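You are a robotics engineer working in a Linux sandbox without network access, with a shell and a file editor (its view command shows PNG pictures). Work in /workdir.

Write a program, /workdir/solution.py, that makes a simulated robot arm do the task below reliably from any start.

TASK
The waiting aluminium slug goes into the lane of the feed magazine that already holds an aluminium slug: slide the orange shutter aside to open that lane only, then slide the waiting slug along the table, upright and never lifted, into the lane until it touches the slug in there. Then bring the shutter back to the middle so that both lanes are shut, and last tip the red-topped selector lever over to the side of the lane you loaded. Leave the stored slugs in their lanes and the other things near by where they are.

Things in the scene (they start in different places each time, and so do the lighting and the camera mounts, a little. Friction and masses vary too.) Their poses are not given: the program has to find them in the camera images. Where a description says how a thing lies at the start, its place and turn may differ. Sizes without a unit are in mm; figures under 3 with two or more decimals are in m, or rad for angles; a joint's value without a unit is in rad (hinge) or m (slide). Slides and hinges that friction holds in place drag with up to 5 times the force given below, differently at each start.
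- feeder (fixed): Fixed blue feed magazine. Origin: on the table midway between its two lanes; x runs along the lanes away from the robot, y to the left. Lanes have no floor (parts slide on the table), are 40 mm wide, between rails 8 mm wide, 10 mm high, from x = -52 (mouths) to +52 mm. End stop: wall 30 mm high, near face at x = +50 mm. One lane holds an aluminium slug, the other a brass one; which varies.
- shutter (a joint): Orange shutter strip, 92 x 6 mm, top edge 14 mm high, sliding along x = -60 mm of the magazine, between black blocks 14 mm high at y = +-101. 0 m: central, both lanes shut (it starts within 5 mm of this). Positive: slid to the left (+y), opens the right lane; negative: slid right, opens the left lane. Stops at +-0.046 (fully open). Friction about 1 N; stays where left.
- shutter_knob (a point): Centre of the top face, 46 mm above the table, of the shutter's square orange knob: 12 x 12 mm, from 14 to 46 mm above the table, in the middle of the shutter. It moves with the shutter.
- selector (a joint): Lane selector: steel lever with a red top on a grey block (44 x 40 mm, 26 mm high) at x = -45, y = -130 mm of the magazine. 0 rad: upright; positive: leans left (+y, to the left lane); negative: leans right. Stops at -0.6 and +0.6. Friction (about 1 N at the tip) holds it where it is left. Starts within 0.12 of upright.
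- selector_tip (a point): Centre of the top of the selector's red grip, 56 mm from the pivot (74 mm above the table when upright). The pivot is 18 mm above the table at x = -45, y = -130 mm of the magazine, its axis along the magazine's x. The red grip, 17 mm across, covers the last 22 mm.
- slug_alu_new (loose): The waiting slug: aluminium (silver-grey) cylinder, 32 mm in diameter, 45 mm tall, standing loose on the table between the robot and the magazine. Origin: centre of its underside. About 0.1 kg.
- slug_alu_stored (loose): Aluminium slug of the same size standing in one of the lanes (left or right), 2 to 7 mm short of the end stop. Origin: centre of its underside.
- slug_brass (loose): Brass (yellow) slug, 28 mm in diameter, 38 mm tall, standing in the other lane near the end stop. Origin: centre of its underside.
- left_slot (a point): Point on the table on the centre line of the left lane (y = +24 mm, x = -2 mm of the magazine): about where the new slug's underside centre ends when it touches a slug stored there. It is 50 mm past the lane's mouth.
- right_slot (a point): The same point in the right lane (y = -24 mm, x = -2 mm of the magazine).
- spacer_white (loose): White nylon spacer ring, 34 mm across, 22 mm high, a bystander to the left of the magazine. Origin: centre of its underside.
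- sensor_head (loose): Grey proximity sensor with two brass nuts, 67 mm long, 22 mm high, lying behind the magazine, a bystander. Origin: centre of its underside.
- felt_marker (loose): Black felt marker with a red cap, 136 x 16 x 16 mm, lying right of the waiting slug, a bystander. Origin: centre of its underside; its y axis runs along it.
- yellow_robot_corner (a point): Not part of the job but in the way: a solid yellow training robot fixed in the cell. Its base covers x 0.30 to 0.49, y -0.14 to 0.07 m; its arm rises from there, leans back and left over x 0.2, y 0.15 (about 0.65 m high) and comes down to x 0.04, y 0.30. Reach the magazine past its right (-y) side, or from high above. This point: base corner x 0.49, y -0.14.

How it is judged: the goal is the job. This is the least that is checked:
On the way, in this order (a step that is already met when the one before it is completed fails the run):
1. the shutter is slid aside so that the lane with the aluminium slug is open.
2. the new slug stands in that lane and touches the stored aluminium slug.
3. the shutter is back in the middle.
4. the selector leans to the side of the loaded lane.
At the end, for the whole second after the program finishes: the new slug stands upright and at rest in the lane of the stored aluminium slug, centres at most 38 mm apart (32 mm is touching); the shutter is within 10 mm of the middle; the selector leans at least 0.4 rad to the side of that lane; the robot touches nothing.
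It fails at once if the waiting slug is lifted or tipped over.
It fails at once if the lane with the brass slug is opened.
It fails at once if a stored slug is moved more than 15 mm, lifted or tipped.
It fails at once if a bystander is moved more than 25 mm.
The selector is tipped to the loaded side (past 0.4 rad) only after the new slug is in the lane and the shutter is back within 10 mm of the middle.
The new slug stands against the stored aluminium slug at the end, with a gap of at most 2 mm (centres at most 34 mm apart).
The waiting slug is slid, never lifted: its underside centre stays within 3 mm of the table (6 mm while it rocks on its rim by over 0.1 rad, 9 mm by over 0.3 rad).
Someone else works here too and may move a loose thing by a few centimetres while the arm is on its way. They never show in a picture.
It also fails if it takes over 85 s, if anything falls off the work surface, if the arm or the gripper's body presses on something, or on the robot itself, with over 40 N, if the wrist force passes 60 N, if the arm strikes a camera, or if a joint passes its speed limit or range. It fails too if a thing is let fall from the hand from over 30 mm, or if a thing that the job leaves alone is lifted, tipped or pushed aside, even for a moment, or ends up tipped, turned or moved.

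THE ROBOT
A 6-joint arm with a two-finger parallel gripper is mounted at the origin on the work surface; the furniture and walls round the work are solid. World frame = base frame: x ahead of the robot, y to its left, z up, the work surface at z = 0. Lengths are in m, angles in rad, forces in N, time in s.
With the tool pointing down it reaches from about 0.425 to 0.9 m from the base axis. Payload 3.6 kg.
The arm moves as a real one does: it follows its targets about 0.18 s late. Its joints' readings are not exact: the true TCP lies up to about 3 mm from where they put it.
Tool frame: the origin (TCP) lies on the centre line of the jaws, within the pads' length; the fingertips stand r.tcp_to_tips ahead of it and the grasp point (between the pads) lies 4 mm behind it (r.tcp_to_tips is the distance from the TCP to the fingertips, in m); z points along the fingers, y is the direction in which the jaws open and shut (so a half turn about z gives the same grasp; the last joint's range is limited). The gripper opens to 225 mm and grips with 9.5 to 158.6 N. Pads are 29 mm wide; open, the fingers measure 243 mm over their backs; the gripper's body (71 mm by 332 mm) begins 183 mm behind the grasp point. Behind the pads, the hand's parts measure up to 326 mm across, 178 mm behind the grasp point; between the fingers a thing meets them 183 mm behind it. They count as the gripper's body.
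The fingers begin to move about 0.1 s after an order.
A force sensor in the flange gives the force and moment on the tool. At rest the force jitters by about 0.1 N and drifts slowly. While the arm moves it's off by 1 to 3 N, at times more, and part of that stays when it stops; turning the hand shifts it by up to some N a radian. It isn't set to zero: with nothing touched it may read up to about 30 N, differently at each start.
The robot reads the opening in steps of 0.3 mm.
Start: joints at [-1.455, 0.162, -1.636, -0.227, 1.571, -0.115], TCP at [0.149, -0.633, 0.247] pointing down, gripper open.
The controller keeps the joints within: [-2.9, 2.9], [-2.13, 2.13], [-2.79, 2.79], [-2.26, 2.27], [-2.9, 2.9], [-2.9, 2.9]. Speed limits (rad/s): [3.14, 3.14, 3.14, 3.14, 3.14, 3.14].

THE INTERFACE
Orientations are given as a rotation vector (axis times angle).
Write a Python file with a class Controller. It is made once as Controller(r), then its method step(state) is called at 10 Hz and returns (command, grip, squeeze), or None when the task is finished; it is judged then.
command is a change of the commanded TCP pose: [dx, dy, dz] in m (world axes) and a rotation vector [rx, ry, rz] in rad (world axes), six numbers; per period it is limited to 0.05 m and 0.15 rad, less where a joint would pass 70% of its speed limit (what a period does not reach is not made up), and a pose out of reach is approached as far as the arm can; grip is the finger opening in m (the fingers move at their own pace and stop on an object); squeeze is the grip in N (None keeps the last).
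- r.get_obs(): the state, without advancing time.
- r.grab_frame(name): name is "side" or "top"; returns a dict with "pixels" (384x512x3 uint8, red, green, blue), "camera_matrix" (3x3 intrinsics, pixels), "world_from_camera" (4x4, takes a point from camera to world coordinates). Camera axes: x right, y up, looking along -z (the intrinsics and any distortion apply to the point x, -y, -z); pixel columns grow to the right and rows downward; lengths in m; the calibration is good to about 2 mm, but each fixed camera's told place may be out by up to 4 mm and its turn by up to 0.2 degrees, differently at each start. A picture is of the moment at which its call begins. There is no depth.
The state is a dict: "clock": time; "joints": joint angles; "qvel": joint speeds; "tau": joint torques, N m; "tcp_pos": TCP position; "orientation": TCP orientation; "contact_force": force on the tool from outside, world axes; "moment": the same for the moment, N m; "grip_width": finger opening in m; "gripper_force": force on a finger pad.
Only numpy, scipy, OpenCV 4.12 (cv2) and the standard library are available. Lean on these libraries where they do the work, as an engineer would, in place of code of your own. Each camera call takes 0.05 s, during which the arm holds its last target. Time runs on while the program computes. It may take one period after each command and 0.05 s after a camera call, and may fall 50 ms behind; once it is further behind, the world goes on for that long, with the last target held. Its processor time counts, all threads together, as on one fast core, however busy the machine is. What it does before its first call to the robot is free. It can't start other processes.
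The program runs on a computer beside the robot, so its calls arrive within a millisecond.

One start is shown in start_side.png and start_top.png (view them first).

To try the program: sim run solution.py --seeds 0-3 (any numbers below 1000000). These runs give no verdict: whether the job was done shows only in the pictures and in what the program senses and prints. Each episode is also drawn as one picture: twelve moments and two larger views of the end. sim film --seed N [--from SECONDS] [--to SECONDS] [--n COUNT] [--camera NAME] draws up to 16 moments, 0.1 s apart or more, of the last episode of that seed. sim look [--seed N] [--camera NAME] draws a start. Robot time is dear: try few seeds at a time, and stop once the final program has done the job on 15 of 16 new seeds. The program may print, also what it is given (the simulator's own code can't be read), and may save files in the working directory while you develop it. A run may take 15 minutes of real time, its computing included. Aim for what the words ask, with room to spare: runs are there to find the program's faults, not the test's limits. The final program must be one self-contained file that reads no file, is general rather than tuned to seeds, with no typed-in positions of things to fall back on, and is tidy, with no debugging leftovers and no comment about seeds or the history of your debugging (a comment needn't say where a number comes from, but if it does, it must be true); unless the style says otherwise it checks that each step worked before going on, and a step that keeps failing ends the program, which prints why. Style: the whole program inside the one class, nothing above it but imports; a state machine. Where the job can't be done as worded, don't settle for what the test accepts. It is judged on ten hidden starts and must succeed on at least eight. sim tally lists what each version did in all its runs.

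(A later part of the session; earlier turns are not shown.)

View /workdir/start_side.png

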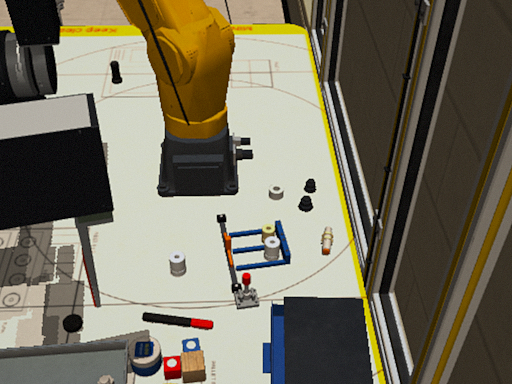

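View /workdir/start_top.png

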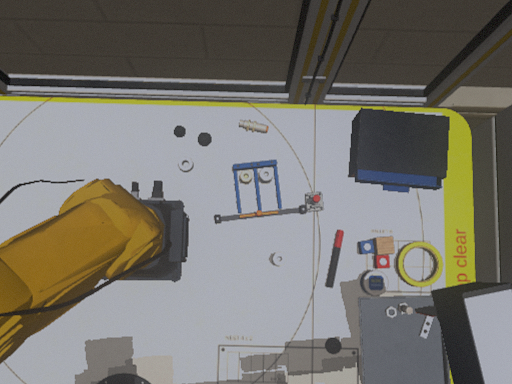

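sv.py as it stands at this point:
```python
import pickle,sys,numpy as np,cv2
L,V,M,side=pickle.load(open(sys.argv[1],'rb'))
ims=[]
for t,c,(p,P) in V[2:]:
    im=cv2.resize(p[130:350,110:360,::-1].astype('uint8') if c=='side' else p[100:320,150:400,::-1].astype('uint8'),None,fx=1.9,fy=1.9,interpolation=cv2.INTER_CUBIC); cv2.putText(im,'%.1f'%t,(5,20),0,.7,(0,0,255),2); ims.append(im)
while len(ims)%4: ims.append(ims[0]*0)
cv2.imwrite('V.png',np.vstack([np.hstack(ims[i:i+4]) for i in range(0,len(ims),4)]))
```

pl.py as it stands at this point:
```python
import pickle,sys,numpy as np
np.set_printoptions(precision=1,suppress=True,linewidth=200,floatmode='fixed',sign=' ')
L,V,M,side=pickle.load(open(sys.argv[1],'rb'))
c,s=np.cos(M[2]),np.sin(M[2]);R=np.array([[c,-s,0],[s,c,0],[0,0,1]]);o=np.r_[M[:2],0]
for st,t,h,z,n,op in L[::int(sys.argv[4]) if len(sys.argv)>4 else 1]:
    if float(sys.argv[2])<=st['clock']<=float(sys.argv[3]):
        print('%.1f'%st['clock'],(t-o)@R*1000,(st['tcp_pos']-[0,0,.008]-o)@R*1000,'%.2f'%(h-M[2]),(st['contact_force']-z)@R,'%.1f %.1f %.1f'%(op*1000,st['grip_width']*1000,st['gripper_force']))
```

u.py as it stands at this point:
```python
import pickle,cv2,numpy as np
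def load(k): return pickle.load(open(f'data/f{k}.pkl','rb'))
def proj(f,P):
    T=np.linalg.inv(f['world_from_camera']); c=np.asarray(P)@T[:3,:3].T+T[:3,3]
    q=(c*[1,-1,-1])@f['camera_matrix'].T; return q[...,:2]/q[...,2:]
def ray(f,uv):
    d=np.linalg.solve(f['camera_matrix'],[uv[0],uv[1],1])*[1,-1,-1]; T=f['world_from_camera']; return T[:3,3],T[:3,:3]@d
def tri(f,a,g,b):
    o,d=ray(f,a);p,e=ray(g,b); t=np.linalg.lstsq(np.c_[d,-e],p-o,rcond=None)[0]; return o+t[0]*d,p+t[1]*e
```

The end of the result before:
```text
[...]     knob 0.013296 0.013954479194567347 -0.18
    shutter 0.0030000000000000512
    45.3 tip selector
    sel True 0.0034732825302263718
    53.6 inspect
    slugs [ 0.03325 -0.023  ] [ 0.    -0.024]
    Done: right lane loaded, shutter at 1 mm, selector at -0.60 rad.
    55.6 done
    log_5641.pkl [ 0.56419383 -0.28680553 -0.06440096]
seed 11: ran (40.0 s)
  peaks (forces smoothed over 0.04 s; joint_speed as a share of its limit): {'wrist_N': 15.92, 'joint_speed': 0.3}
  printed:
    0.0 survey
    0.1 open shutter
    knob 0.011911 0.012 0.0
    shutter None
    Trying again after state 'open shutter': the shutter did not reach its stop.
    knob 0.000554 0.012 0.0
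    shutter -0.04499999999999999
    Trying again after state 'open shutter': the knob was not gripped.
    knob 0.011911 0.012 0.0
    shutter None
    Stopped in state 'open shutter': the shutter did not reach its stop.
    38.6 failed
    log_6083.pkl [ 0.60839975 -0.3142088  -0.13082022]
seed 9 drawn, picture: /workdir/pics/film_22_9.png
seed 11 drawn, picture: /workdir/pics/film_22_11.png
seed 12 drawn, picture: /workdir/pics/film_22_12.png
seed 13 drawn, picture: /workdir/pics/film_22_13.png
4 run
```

```bash
cd /workdir; python3 sv.py log_6083.pkl; cp V.png V1.png; python3 sv.py log_5522.pkl; python3 -c "
import cv2,numpy as np
cv2.imwrite('V.png',np.vstack([cv2.imread('V1.png'),cv2.imread('V.png')]))"; python3 pl.py log_5522.pkl 7 15 3
```

View /workdir/pics/film_22_12.png

View /workdir/V.png

```text
7.2 [-60.0  -5.0  27.0] [-59.7  -5.1  27.5] 0.00 [-0.4 -2.7 -0.6] 13.9 11.9 9.5
7.5 [-60.0  -8.7  27.0] [-59.7  -5.0  27.5] 0.00 [-0.3 -0.3 -0.2] 13.9 13.9 0.0
7.8 [-60.0 -19.7  27.0] [-61.4  -7.3  25.1] 0.00 [-1.3  3.6 -3.0] 13.9 13.9 1.5
8.2 [-60.0 -30.7  27.0] [-60.2 -20.5  26.9] 0.00 [-1.0  3.3 -3.3] 13.9 13.9 1.5
8.4 [-60.0 -38.0  27.0] [-60.0 -32.1  27.4] 0.00 [-0.8  2.7 -4.3] 13.9 13.9 1.5
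8.8 [-60.0 -38.0  27.0] [-59.9 -37.9  27.5] 0.00 [-0.5  3.0 -3.5] 13.9 13.9 1.5
9.1 [-60.0 -39.5  27.0] [-59.9 -38.5  27.5] 0.00 [-0.2  3.0 -4.1] 13.9 13.9 1.5
9.3 [-60.0 -41.0  27.0] [-59.9 -39.9  27.5] 0.00 [-0.3  3.4 -3.8] 13.9 13.9 1.5
9.7 [-60.0 -42.5  27.0] [-59.9 -41.4  27.5] 0.00 [-0.0  3.0 -3.9] 13.9 13.9 1.5
9.9 [-60.0 -44.0  27.0] [-59.9 -42.9  27.5] 0.00 [ 0.3  2.9 -3.8] 13.9 13.9 1.5
10.2 [-60.0 -45.5  27.0] [-59.9 -44.4  27.5] 0.00 [ 0.4  3.1 -3.9] 13.9 13.9 1.5
10.6 [-60.0 -47.0  27.0] [-59.9 -45.9  27.5] 0.00 [ 0.5  3.1 -3.8] 13.9 13.9 1.5
10.8 [-60.0 -48.5  27.0] [-59.9 -47.4  27.5] 0.00 [ 0.8  2.9 -3.2] 13.9 13.9 1.5
11.2 [-60.0 -50.0  27.0] [-59.9 -48.9  27.5] 0.00 [ 0.7  4.7 -2.7] 13.9 13.9 2.5
11.4 [-60.0 -50.0  27.0] [-59.8 -49.2  27.3] 0.00 [-3.8 16.6 10.2] 13.9 14.1 8.4
11.8 [-60.0 -50.0  27.0] [-59.8 -49.2  27.3] 0.00 [-3.8 16.5 10.3] 30.0 14.1 8.3
12.1 [-60.0 -50.0  27.0] [-59.9 -50.5  27.9] -0.11 [-0.4 -0.3 -0.5] 30.0 29.9 0.0
12.3 [-60.0 -50.0  27.0] [-59.9 -50.5  27.9] -0.40 [ 0.5  0.1 -0.1] 30.0 29.9 0.0
12.7 [-60.0 -50.0  27.0] [-59.9 -50.5  27.9] -0.59 [ 1.0 -0.7 -0.6] 30.0 29.9 0.0
12.9 [-60.0 -50.0  27.0] [-60.0 -50.5  27.7] -0.60 [ 0.2 -0.8 -0.4] 30.0 29.9 0.0
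13.2 [-60.6 -50.8  27.0] [-60.3 -50.6  27.4] -0.60 [ 0.0 -0.3 -0.3] 30.0 29.9 0.0
13.6 [-61.4 -52.1  27.0] [-60.4 -50.7  27.3] -0.60 [ 0.2  0.3 -0.1] 30.0 29.9 0.0
13.8 [-62.3 -53.3  27.0] [-61.7 -52.2  27.4] -0.60 [ 0.3  0.1 -0.6] 30.0 29.9 0.0
14.2 [-63.1 -54.5  27.0] [-62.5 -53.5  27.3] -0.60 [ 0.5 -0.0 -0.0] 30.0 29.9 0.0
14.4 [-64.0 -55.8  27.0] [-63.6 -54.5  27.0] -0.60 [ 0.5 -0.1  0.0] 30.0 29.9 0.0
14.8 [-64.8 -57.0  27.0] [-64.2 -55.8  27.1] -0.60 [ 0.3  3.5 -1.1] 30.0 29.9 1.5
```

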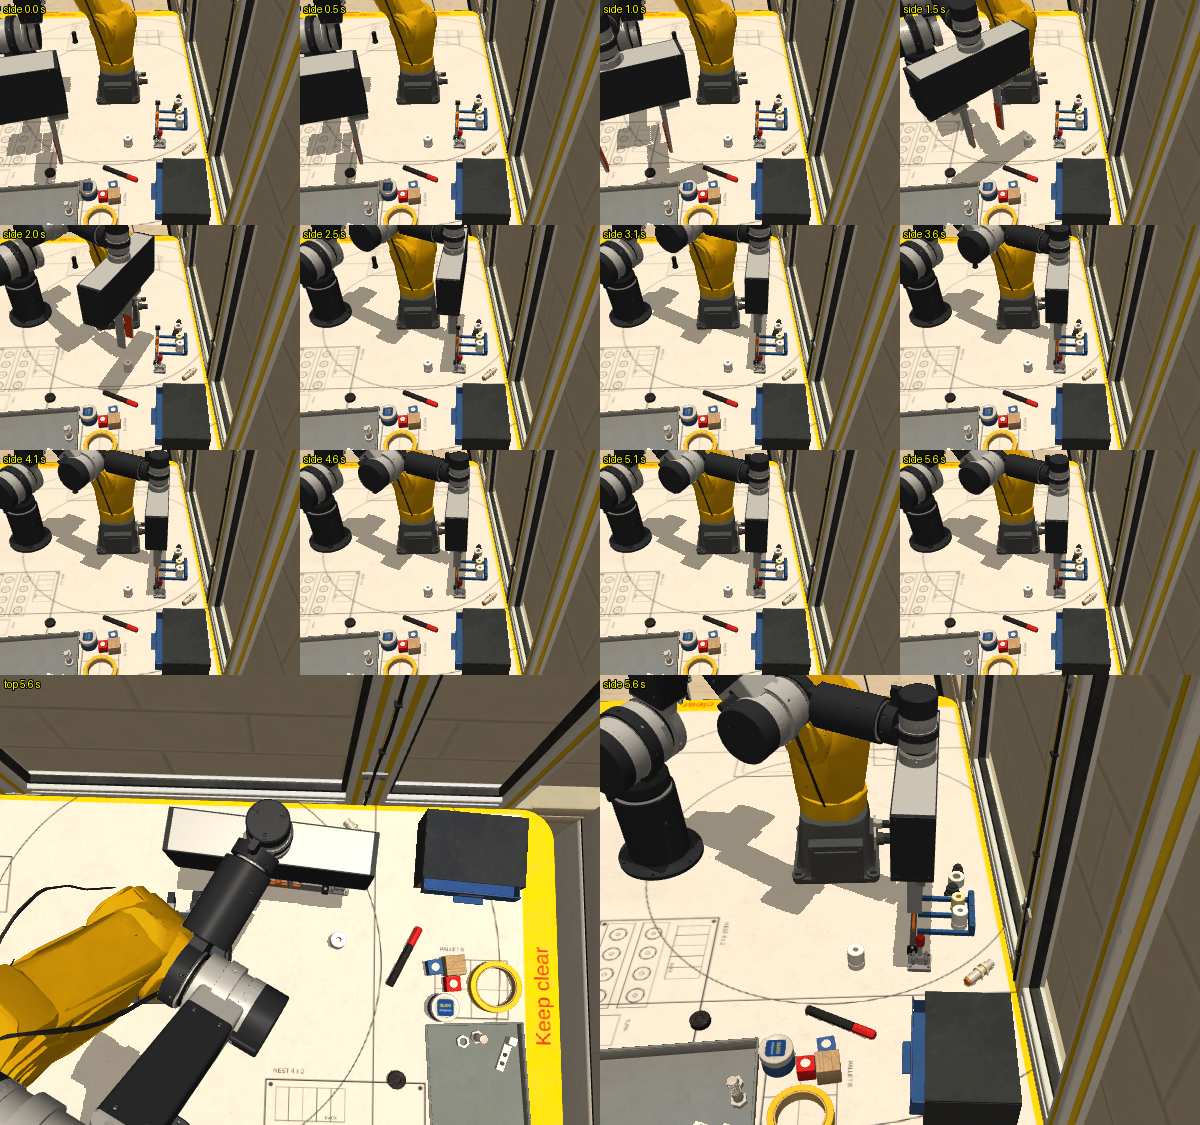

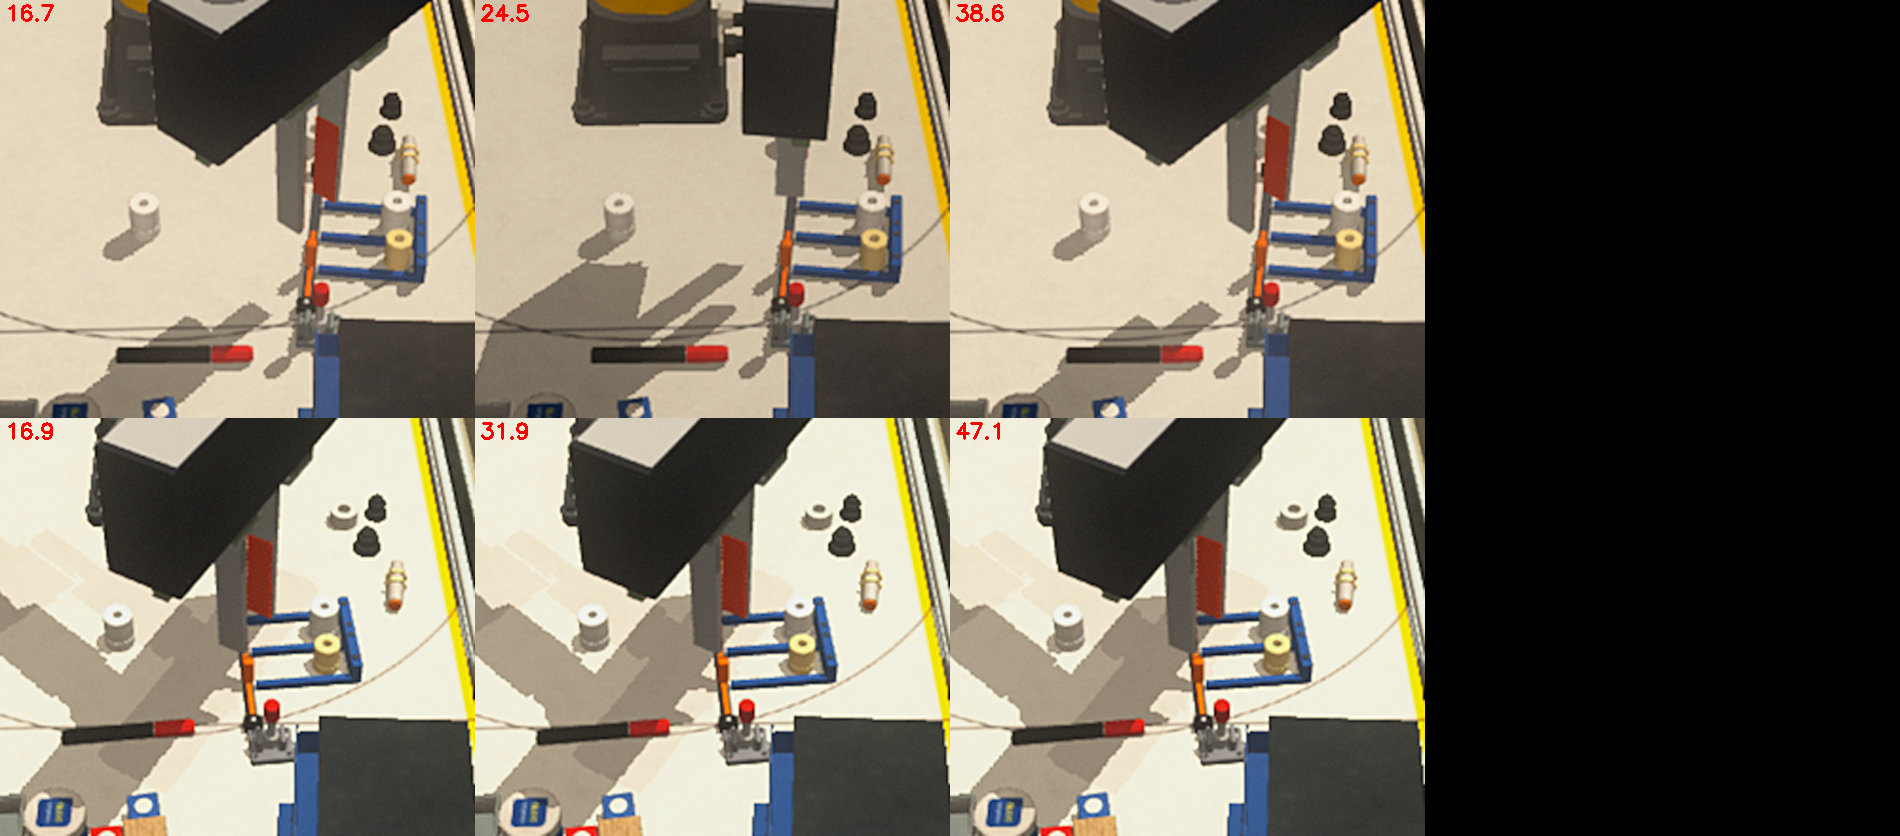

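```bash
cd /workdir; cat > kin.py <<'E'
import pickle,glob,numpy as np
from scipy.spatial.transform import Rotation as R
if __name__=='__main__':
    S=[l[0] for f in glob.glob('log_*.pkl') for l in pickle.load(open(f,'rb'))[0]]
    q=np.array([s['joints'] for s in S]);p=np.array([s['tcp_pos'] for s in S])
    r=p[:,0]*np.cos(q[:,0])+p[:,1]*np.sin(q[:,0]); d=-p[:,0]*np.sin(q[:,0])+p[:,1]*np.cos(q[:,0]); print(d.mean(),d.std())
    a=q[:,1];b=q[:,1]-q[:,2];c=b+q[:,3]; print(c.mean(),c.std(),q.min(0),q.max(0))
    o=np.ones_like(a);z=0*a;e=c-np.pi/2
    A=np.r_[np.c_[np.sin(a),np.cos(a),np.sin(b),np.cos(b),o,z,-e],np.c_[np.cos(a),-np.sin(a),np.cos(b),-np.sin(b),-e,o,z]]
    x=np.linalg.lstsq(A,np.r_[r,p[:,2]],rcond=None)[0]; print(x,np.std(A@x-np.r_[r,p[:,2]]))
    print(np.polyfit(q[:,4]-np.pi/2,d,1))
E
python3 kin.py; sim film --seed 12 --from 5.5 --to 5.6 --n 1 --camera top;  sim film --seed 12 --from 5.5 --to 5.6 --n 1 --camera side; python3 -c "
import cv2,glob
for f in sorted(glob.glob('pics/*')): print(f,cv2.imread(f).shape)"
```

```text
0.074826219324606 0.0002990202382507599
1.5697168510757458 0.001987841032991123 [-1.45532706 -0.22518629 -2.60723634 -1.04734342  1.56722275 -0.84289309] [-0.53660245  0.44298549 -1.63624608 -0.22637222  1.5754063   0.48284122]
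[ 4.29400688e-01  1.97473605e-06  3.44541549e-01 -3.79961136e-06
  2.40894093e-01 -9.98805744e-02  3.79277195e-01] 1.90463872268211e-06
[0.37977969 0.07479   ]
picture: /workdir/pics/part_0_12.png
picture: /workdir/pics/part_1_12.png
pics/film_15_3.png (1125, 1200, 3)
pics/film_16_3.png (1125, 1200, 3)
pics/film_17_3.png (1125, 1200, 3)
pics/film_18_3.png (1125, 1200, 3)
pics/film_22_11.png (1125, 1200, 3)
pics/film_22_12.png (1125, 1200, 3)
pics/film_22_13.png (1125, 1200, 3)
pics/film_22_9.png (1125, 1200, 3)
pics/look_1.png (384, 512, 3)
pics/look_2.png (384, 512, 3)
pics/part_0_12.png (450, 1200, 3)
pics/part_1_12.png (450, 1200, 3)
```

```bash
cd /workdir; cat > ov.py <<'E'
from u import *
def cyl(a,b,r,n=40):
    a,b=np.array(a,float),np.array(b,float);d=(b-a)/np.linalg.norm(b-a);e=np.cross(d,[.3,.5,.81]);e/=np.linalg.norm(e);f=np.cross(d,e);t=np.linspace(0,2*np.pi,n)[:,None]
    c=r*(np.cos(t)*e+np.sin(t)*f);return [a+c,b+c]
def draw(im,f,rings,s,o,col):
    P=[((proj(f,c)+.5)*s-.5-o).astype('int32') for c in rings]
    cv2.polylines(im,P,True,col,1,cv2.LINE_AA); cv2.polylines(im,[cv2.convexHull(np.vstack(P))],True,col,1,cv2.LINE_AA)
d=np.array([-.737,.676,0]);w=np.array([.676,.737,0]);C=np.array([.395,-.025,0]);J2=C+.05*d+[0,0,.33]
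Y=[cyl(C+[0,0,.16],C+[0,0,.3],.08),cyl(J2-.11*w,J2+.11*w,.065)]
if __name__=='__main__':
  out=[]
  for k in (2,11):
    F=load(k);row=[]
    for n,(x0,y0) in (('top',(10,140)),('side',(100,0))):
        f=F[n][0];im=np.mean([g['pixels'] for g in F[n]],0)[y0:y0+150,x0:x0+190]
        g=im[...,0];g=np.clip((g-40)/(190-40),0,1)*255;im=cv2.cvtColor(cv2.resize(g.astype('uint8'),None,fx=5,fy=5,interpolation=cv2.INTER_CUBIC),8)
        for r in Y: draw(im,f,r,5,np.array([x0,y0])*5,(0,0,255))
        row.append(im)
    out.append(np.hstack(row))
  cv2.imwrite('Y.png',np.vstack(out))
  F=load(12);film=cv2.imread('pics/film_22_12.png')[675:];row=[]
  u=np.array([.876,-.482,0]);l=np.array([.482,.876,0]);T=np.array([.556,-.22,.42]);W=T-.241*u
  for n,im in (('top',film[:,:600]),('side',film[:,600:])):
    im=cv2.resize((255*(im/255)**.6).astype('uint8'),None,fx=1.6,fy=1.6,interpolation=cv2.INTER_CUBIC)
    for r in (cyl(T-.05*u,W,.045),cyl(W+.06*l,W-.17*l,.055),cyl(T+[0,0,.06],T-[0,0,.08],.04)): draw(im,F[n][0],r,1.6*600/512,0,(0,255,0))
    row.append(im)
  cv2.imwrite('A.png',np.hstack(row))
E
python3 ov.py
```

View /workdir/Y.png

View /workdir/A.png

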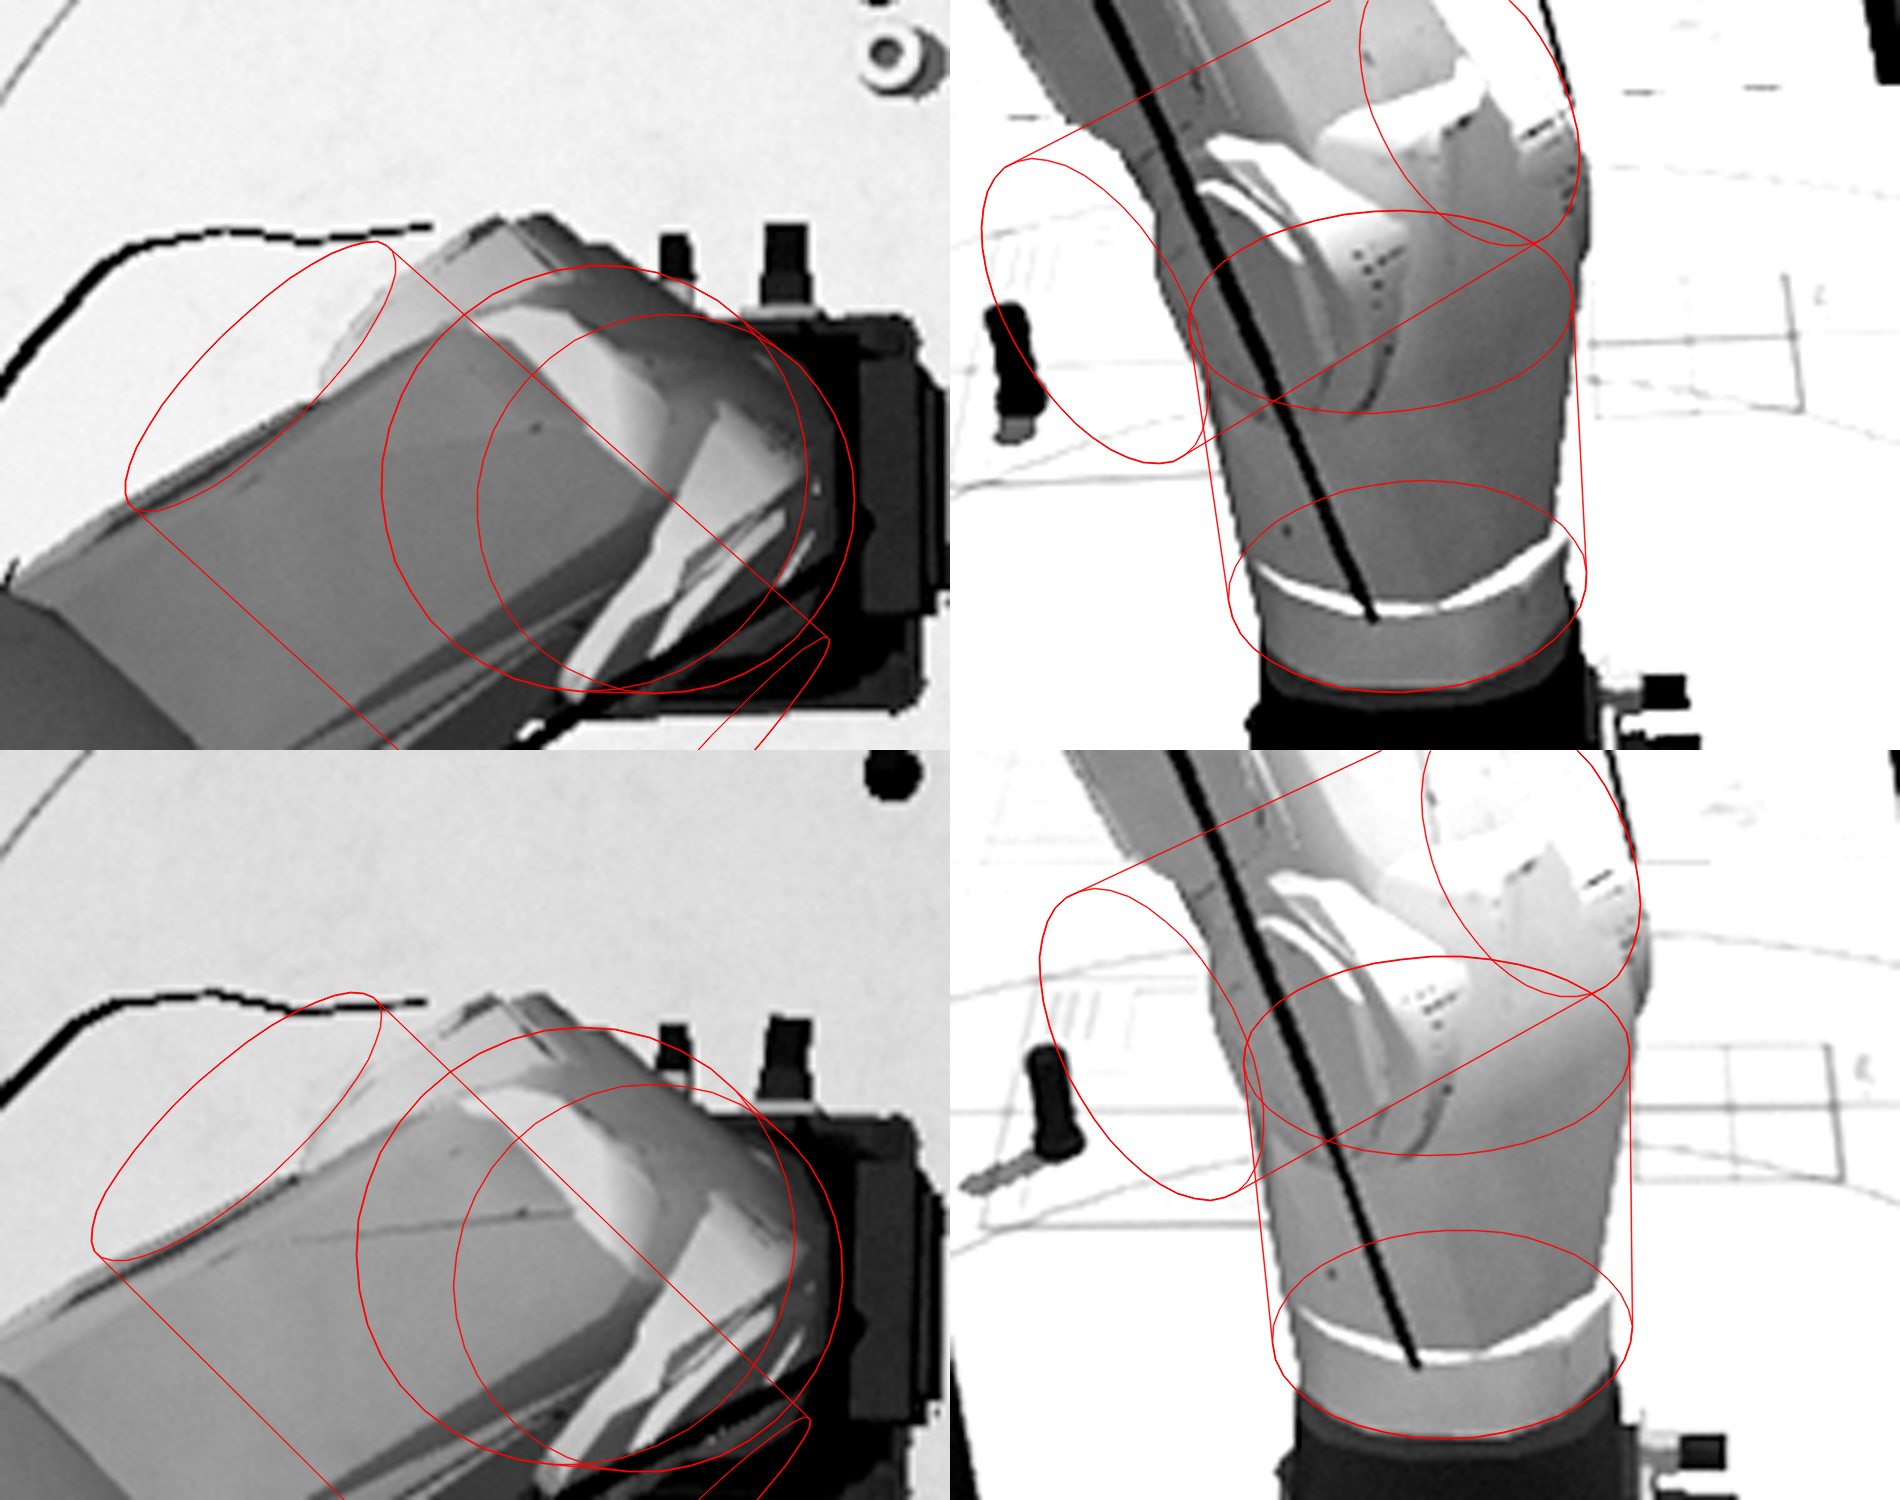

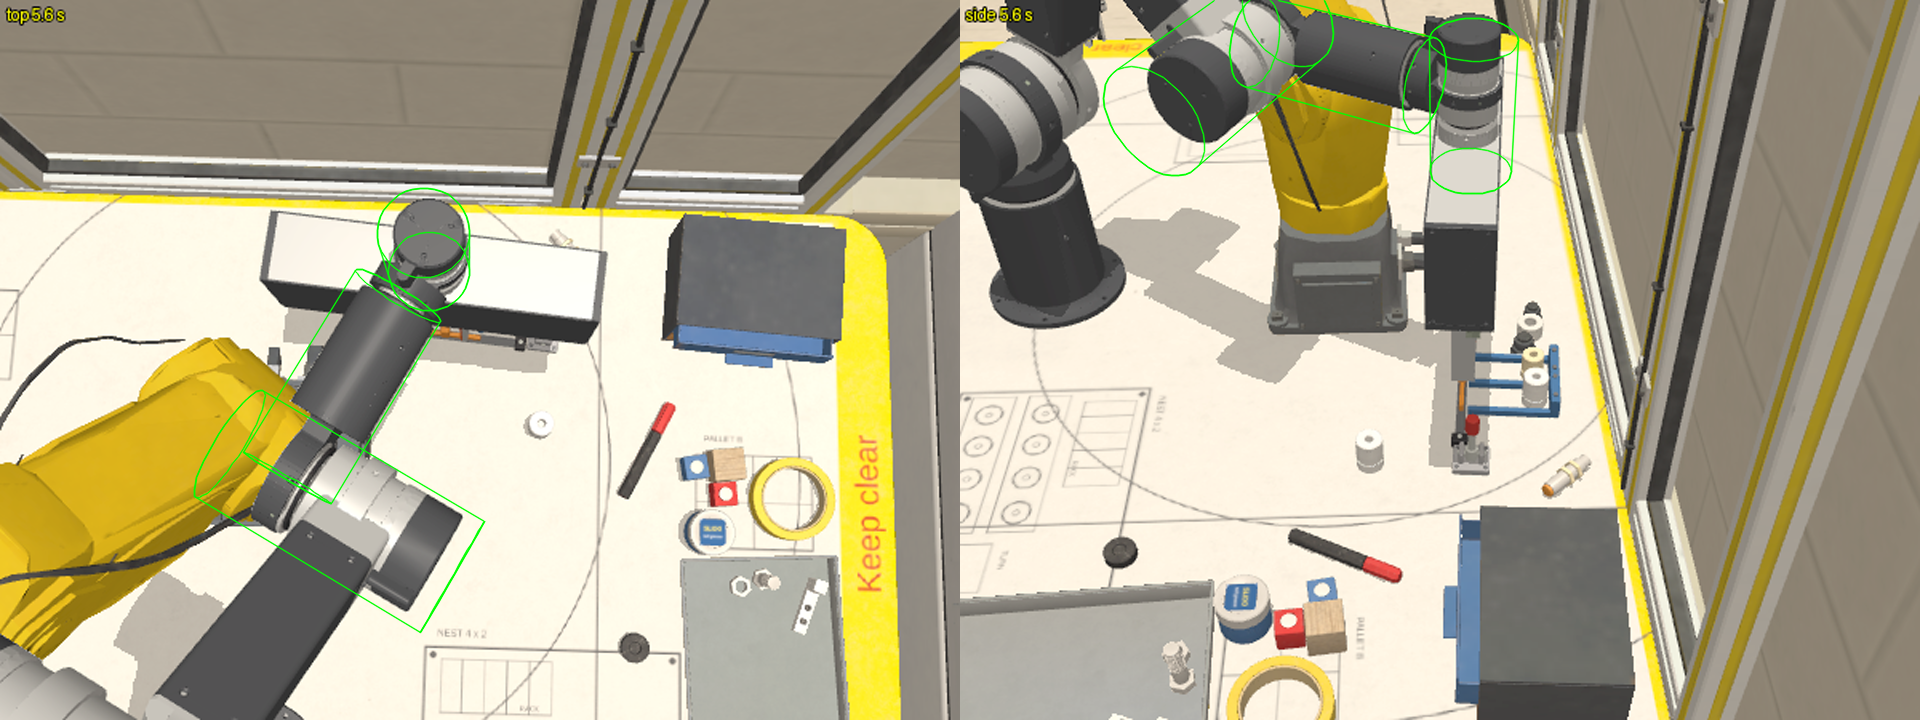

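```bash
cd /workdir; cat > t3.py <<'E'
from u import *
np.set_printoptions(precision=3,suppress=True)
F=load(2);t,s=F['top'][0],F['side'][0]
T=lambda p:(np.array(p)+.5)/5-.5+[10,140]; S=lambda p:(np.array(p)-[950,0]+.5)/5-.5+[100,0]
for n,a,b in (('forkcorner',(800,470),(1400,235)),('forkin',(720,405),(1350,195)),('forktip',(570,692),(1210,145)),('cap tip',(652,652),(1200,187)),('cap other',(783,515),(1300,258)),('armroot near',(660,485),(1322,137)),('armroot far',(480,312),(1470,62)),('outer',(545,215),(1585,165)),('cable',(865,520),(1372,620))):
    print(n,*tri(t,T(a),s,S(b)))
# visual hull
X=np.stack(np.meshgrid(np.arange(.2,.52,.01),np.arange(-.16,.15,.005),np.arange(.2,.56,.01),indexing='ij'),-1)
ok=np.ones(X.shape[:3],bool)
for k in range(14):
    F=load(k)
    for n in F:
        f=F[n][0];p=f['pixels'].astype(float); m=((p[...,0]-p[...,2])/(p.sum(-1)+10)>.3)|(p.mean(-1)<55)
        m=cv2.dilate(m.astype('uint8'),np.ones((3,3)));uv=np.round(proj(f,X)).astype(int)
        ins=(uv[...,0]>=0)&(uv[...,1]>=0)&(uv[...,0]<512)&(uv[...,1]<384)
        ok&=~ins|(m[uv[...,1].clip(0,383),uv[...,0].clip(0,511)]>0)
print('   ',*['%5d'%x for x in range(200,520,20)])
for iz in range(0,36,2):
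    print(200+iz*10,*['%5d'%(X[ix,:,iz,1][ok[ix,:,iz]].min()*1000) if ok[ix,:,iz].any() else '    .' for ix in range(0,32,2)])
E
python3 t3.py
```

```text
forkcorner [ 0.388 -0.114  0.38 ] [ 0.411 -0.111  0.382]
forkin [ 0.411 -0.088  0.391] [ 0.392 -0.091  0.389]
forktip [ 0.314 -0.034  0.379] [ 0.334 -0.031  0.38 ]
cap tip [ 0.327 -0.062  0.378] [ 0.332 -0.061  0.378]
cap other [ 0.373 -0.107  0.372] [ 0.372 -0.107  0.372]
armroot near [ 0.383 -0.07   0.402] [ 0.382 -0.07   0.402]
armroot far [ 0.444 -0.007  0.401] [ 0.439 -0.008  0.4  ]
outer [ 0.485 -0.02   0.36 ] [ 0.483 -0.02   0.359]
cable [ 0.382 -0.115  0.205] [ 0.385 -0.114  0.206]
      200   220   240   260   280   300   320   340   360   380   400   420   440   460   480   500
200     .     .     .     .     .   100    -4  -114  -145  -145  -145  -145  -109   -49     .     .
220     .     .     .     .     .    80    -9  -114  -139  -114  -109  -145  -109   -49     .     .
240     .     .     .     .     .    60   -24  -119  -145  -145  -145  -150  -114   -44     .     .
260     .     .     .     .     .    40   -29  -119  -150  -150  -114  -114  -114   -49     .     .
280   135   135   140   135   125    25   -44  -119  -119  -150  -150  -150  -119   -49     .     .
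300     .   105   100   100    95    25   -59  -124  -155  -155  -155  -119  -119  -104    15     .
320     .     .    70    65    60    25   -84  -150  -124  -124  -124  -124  -119   -49   -14     .
340     .     .   130    35    25     5   -99  -155  -129  -155  -155  -124   -74   -49   -14     .
360     .     .   110    55    10    -9  -114  -155  -155  -129  -129  -129   -74   -69     .     .
380   110   105    75    30     5   -14  -129  -129  -160  -160  -160  -129   -74  -114     .     .
400   105    85    55    20     0   -19  -114  -160  -134  -134  -134  -134   -74  -114     .     .
420    95    75    45    20    -4   -39  -134  -134  -139  -134  -134  -134   -74     .     .     .
440    90    75    40    15    -9   -44  -139  -139  -139  -129  -139  -139   -74   -34     .     .
460    85    70    35    10   -14   -49  -145  -139  -145  -139  -139  -134   -74     .     .     .
480    80    60    30     5   -19   -54  -145  -145  -145  -145  -145   -99   -69     .     .     .
500    75    55    25     0   -24   -59  -145  -145  -150  -145  -145  -134   -74   145     .     .
520    70    50    20    -4   -29   -59  -150  -145  -150  -150  -145   -99   -99   140   140   140
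540    65    45    20    -9   -34   -64  -155  -150  -139  -150  -150   -99   -69   130   130   135
```

```bash
cd /workdir; cat > cl.py <<'E'
import numpy as np,itertools
from scipy.spatial.transform import Rotation as R
C=np.array([.395,-.025,0]);D=np.array([[-.737,.676,0],[.676,.737,0],[0,0,1]])
def box(p,lo,hi):
    q=np.maximum(lo-p,p-hi);return np.linalg.norm(np.maximum(q,0),axis=-1)+np.minimum(q.max(-1),0)
def yel(P):
    p=(P-C)@D.T
    a=box(p,np.array([-.07,-.078,.25]),np.array([.065,.078,.385]))
    s=np.stack([(p[...,0]+p[...,2]-.33)*.707,p[...,1],(p[...,2]-.33-p[...,0])*.707],-1)
    b=box(s,np.array([0,-.048,-.06]),np.array([.4,.048,.07]))
    c=np.maximum(np.hypot(p[...,0],p[...,1])-.085,p[...,2]-.33)
    return np.minimum(np.minimum(a,b),c)
t=np.linspace(0,2*np.pi,16,endpoint=False)
body=np.array([(x,y,z) for x in(-.0355,.0355) for y in np.linspace(-.166,.166,17) for z in(.19,.25,.31)])
def parts(tip,h,th,roll=0):
    M=R.from_euler('xyz',[roll,th,h]).as_matrix(); up=M[:,2]
    W=tip+.388*up;q=np.arctan2(W[1],W[0])-np.arcsin(.075/np.hypot(*W[:2]));l=np.array([-np.sin(q),np.cos(q),0]);u=np.cross(l,up);u/=np.linalg.norm(u);v=np.cross(u,l)
    W1=W-.241*u
    tube=yel(W1+np.linspace(.03,.241,12)[:,None]*u).min()-.042
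    ring=.05*(np.cos(t)[:,None]*u+np.sin(t)[:,None]*v)
    hs=yel(np.vstack([W1+ring+k*l for k in(.008,-.02,-.05,-.08)])).min()
    B=tip+body@M.T
    return tube,hs,yel(B).min(),.734-B[:,0].max(),.734-(W+.05*up)[0]-.036
def w(m,p,z): c,s=np.cos(m[2]),np.sin(m[2]);return np.array([m[0]+c*p[0]-s*p[1],m[1]+s*p[0]+c*p[1],z])
if __name__=='__main__':
  np.set_printoptions(precision=0,suppress=True,linewidth=200)
  print('hit',np.array(parts(np.array([.556,-.22,.036]),-.085,0))*1000)
  print('s3',np.array(parts(np.array([.52,-.228,.025]),-.18,0))*1000,'s13',np.array(parts(np.array([.507,-.237,.025]),-.24,0))*1000)
  TH=np.arange(0,.36,.04)
  for m in itertools.product((.54,.585,.63),(-.215,-.25,-.28),(-.14,.14)):
    pts=[(-.105,2),(-.075,2),(-.045,2),(-.025,.6),(.005,.3)]
    tab=np.array([[max(min(parts(w(m,(x,.024),.021),m[2]-k,th)) for k in np.arange(0,min(km,1.3)+.01,.1)) for x,km in pts] for th in TH])*1000
    i=tab.min(1).argmax(); j=tab[:,:4].min(1).argmax()
    kn=max((min(min(parts(w(m,(-.06,y),.025),m[2]-k,th)) for y in(0,.046))*1000,k,th) for th in TH for k in np.arange(0,.9,.15))
    print(m,'const %.2f'%TH[i],tab[i],'free',tab.max(0),'to -25 %.2f'%TH[j],tab[j,:4].min().round(),'roll push',round(1000*min(parts(w(m,(-.028,.024),.021),m[2],0,.25))),'knob %d %.2f %.2f'%kn)
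E
python3 cl.py
```

```text
hit [ -3.   2.  51. 129. 142.]
s3 [ -8.  19.  39. 149. 178.] s13 [ -2.  29.  39. 153. 191.]
(0.54, -0.215, -0.14) const 0.28 [46. 39. 32. 27. 30.] free [54. 46. 41. 33. 30.] to -25 0.32 33.0 roll push 24 knob 33 0.45 0.32
(0.54, -0.215, 0.14) const 0.28 [54. 44. 37. 27. 26.] free [61. 52. 37. 33. 26.] to -25 0.32 33.0 roll push 4 knob 34 0.75 0.32
(0.54, -0.25, -0.14) const 0.28 [63. 58. 51. 31. 30.] free [68. 66. 54. 38. 30.] to -25 0.32 38.0 roll push 43 knob 38 0.60 0.32
(0.54, -0.25, 0.14) const 0.28 [71. 63. 42. 32. 34.] free [79. 67. 46. 41. 34.] to -25 0.32 41.0 roll push 31 knob 41 0.75 0.32
(0.54, -0.28, -0.14) const 0.24 [66. 65. 57. 36. 35.] free [81. 80. 57. 46. 35.] to -25 0.32 46.0 roll push 59 knob 45 0.60 0.28
(0.54, -0.28, 0.14) const 0.28 [83. 72. 50. 41. 37.] free [94. 72. 51. 47. 37.] to -25 0.32 47.0 roll push 57 knob 50 0.75 0.32
(0.585, -0.215, -0.14) const 0.20 [15. 15. 15. 15. 19.] free [40. 35. 27. 23. 19.] to -25 0.24 21.0 roll push 11 knob 29 0.00 0.32
(0.585, -0.215, 0.14) const 0.20 [28. 20. 15. 15. 19.] free [51. 34. 28. 22. 19.] to -25 0.28 22.0 roll push 23 knob 32 0.45 0.32
(0.585, -0.25, -0.14) const 0.20 [34. 28. 16. 22. 19.] free [59. 40. 34. 28. 19.] to -25 0.24 26.0 roll push 32 knob 31 0.15 0.28
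(0.585, -0.25, 0.14) const 0.20 [45. 36. 19. 22. 25.] free [56. 42. 37. 30. 25.] to -25 0.24 28.0 roll push 45 knob 35 0.30 0.32
(0.585, -0.28, -0.14) const 0.20 [49. 42. 24. 27. 19.] free [68. 43. 34. 31. 28.] to -25 0.24 31.0 roll push 53 knob 38 0.15 0.28
(0.585, -0.28, 0.14) const 0.20 [60. 43. 30. 28. 25.] free [61. 47. 41. 37. 25.] to -25 0.24 36.0 roll push 63 knob 38 0.45 0.28
(0.63, -0.215, -0.14) const 0.12 [0. 0. 0. 4. 1.] free [32. 21. 17. 14.  1.] to -25 0.16 8.0 roll push 15 knob 17 0.00 0.24
(0.63, -0.215, 0.14) const 0.12 [4. 1. 0. 5. 5.] free [35. 26. 19. 14.  5.] to -25 0.20 10.0 roll push 17 knob 24 0.30 0.24
(0.63, -0.25, -0.14) const 0.12 [5. 3. 6. 9. 1.] free [35. 29. 23. 19.  9.] to -25 0.16 8.0 roll push 34 knob 18 0.00 0.20
(0.63, -0.25, 0.14) const 0.12 [18. 12.  6.  8. 14.] free [42. 31. 26. 21. 14.] to -25 0.16 13.0 roll push 41 knob 24 0.30 0.24
(0.63, -0.28, -0.14) const 0.12 [19. 10. 11. 19.  1.] free [36. 32. 24. 19. 13.] to -25 0.16 17.0 roll push 50 knob 25 0.00 0.20
(0.63, -0.28, 0.14) const 0.12 [31. 23. 14. 20. 14.] free [43. 38. 30. 26. 17.] to -25 0.16 23.0 roll push 60 knob 25 0.30 0.20
```

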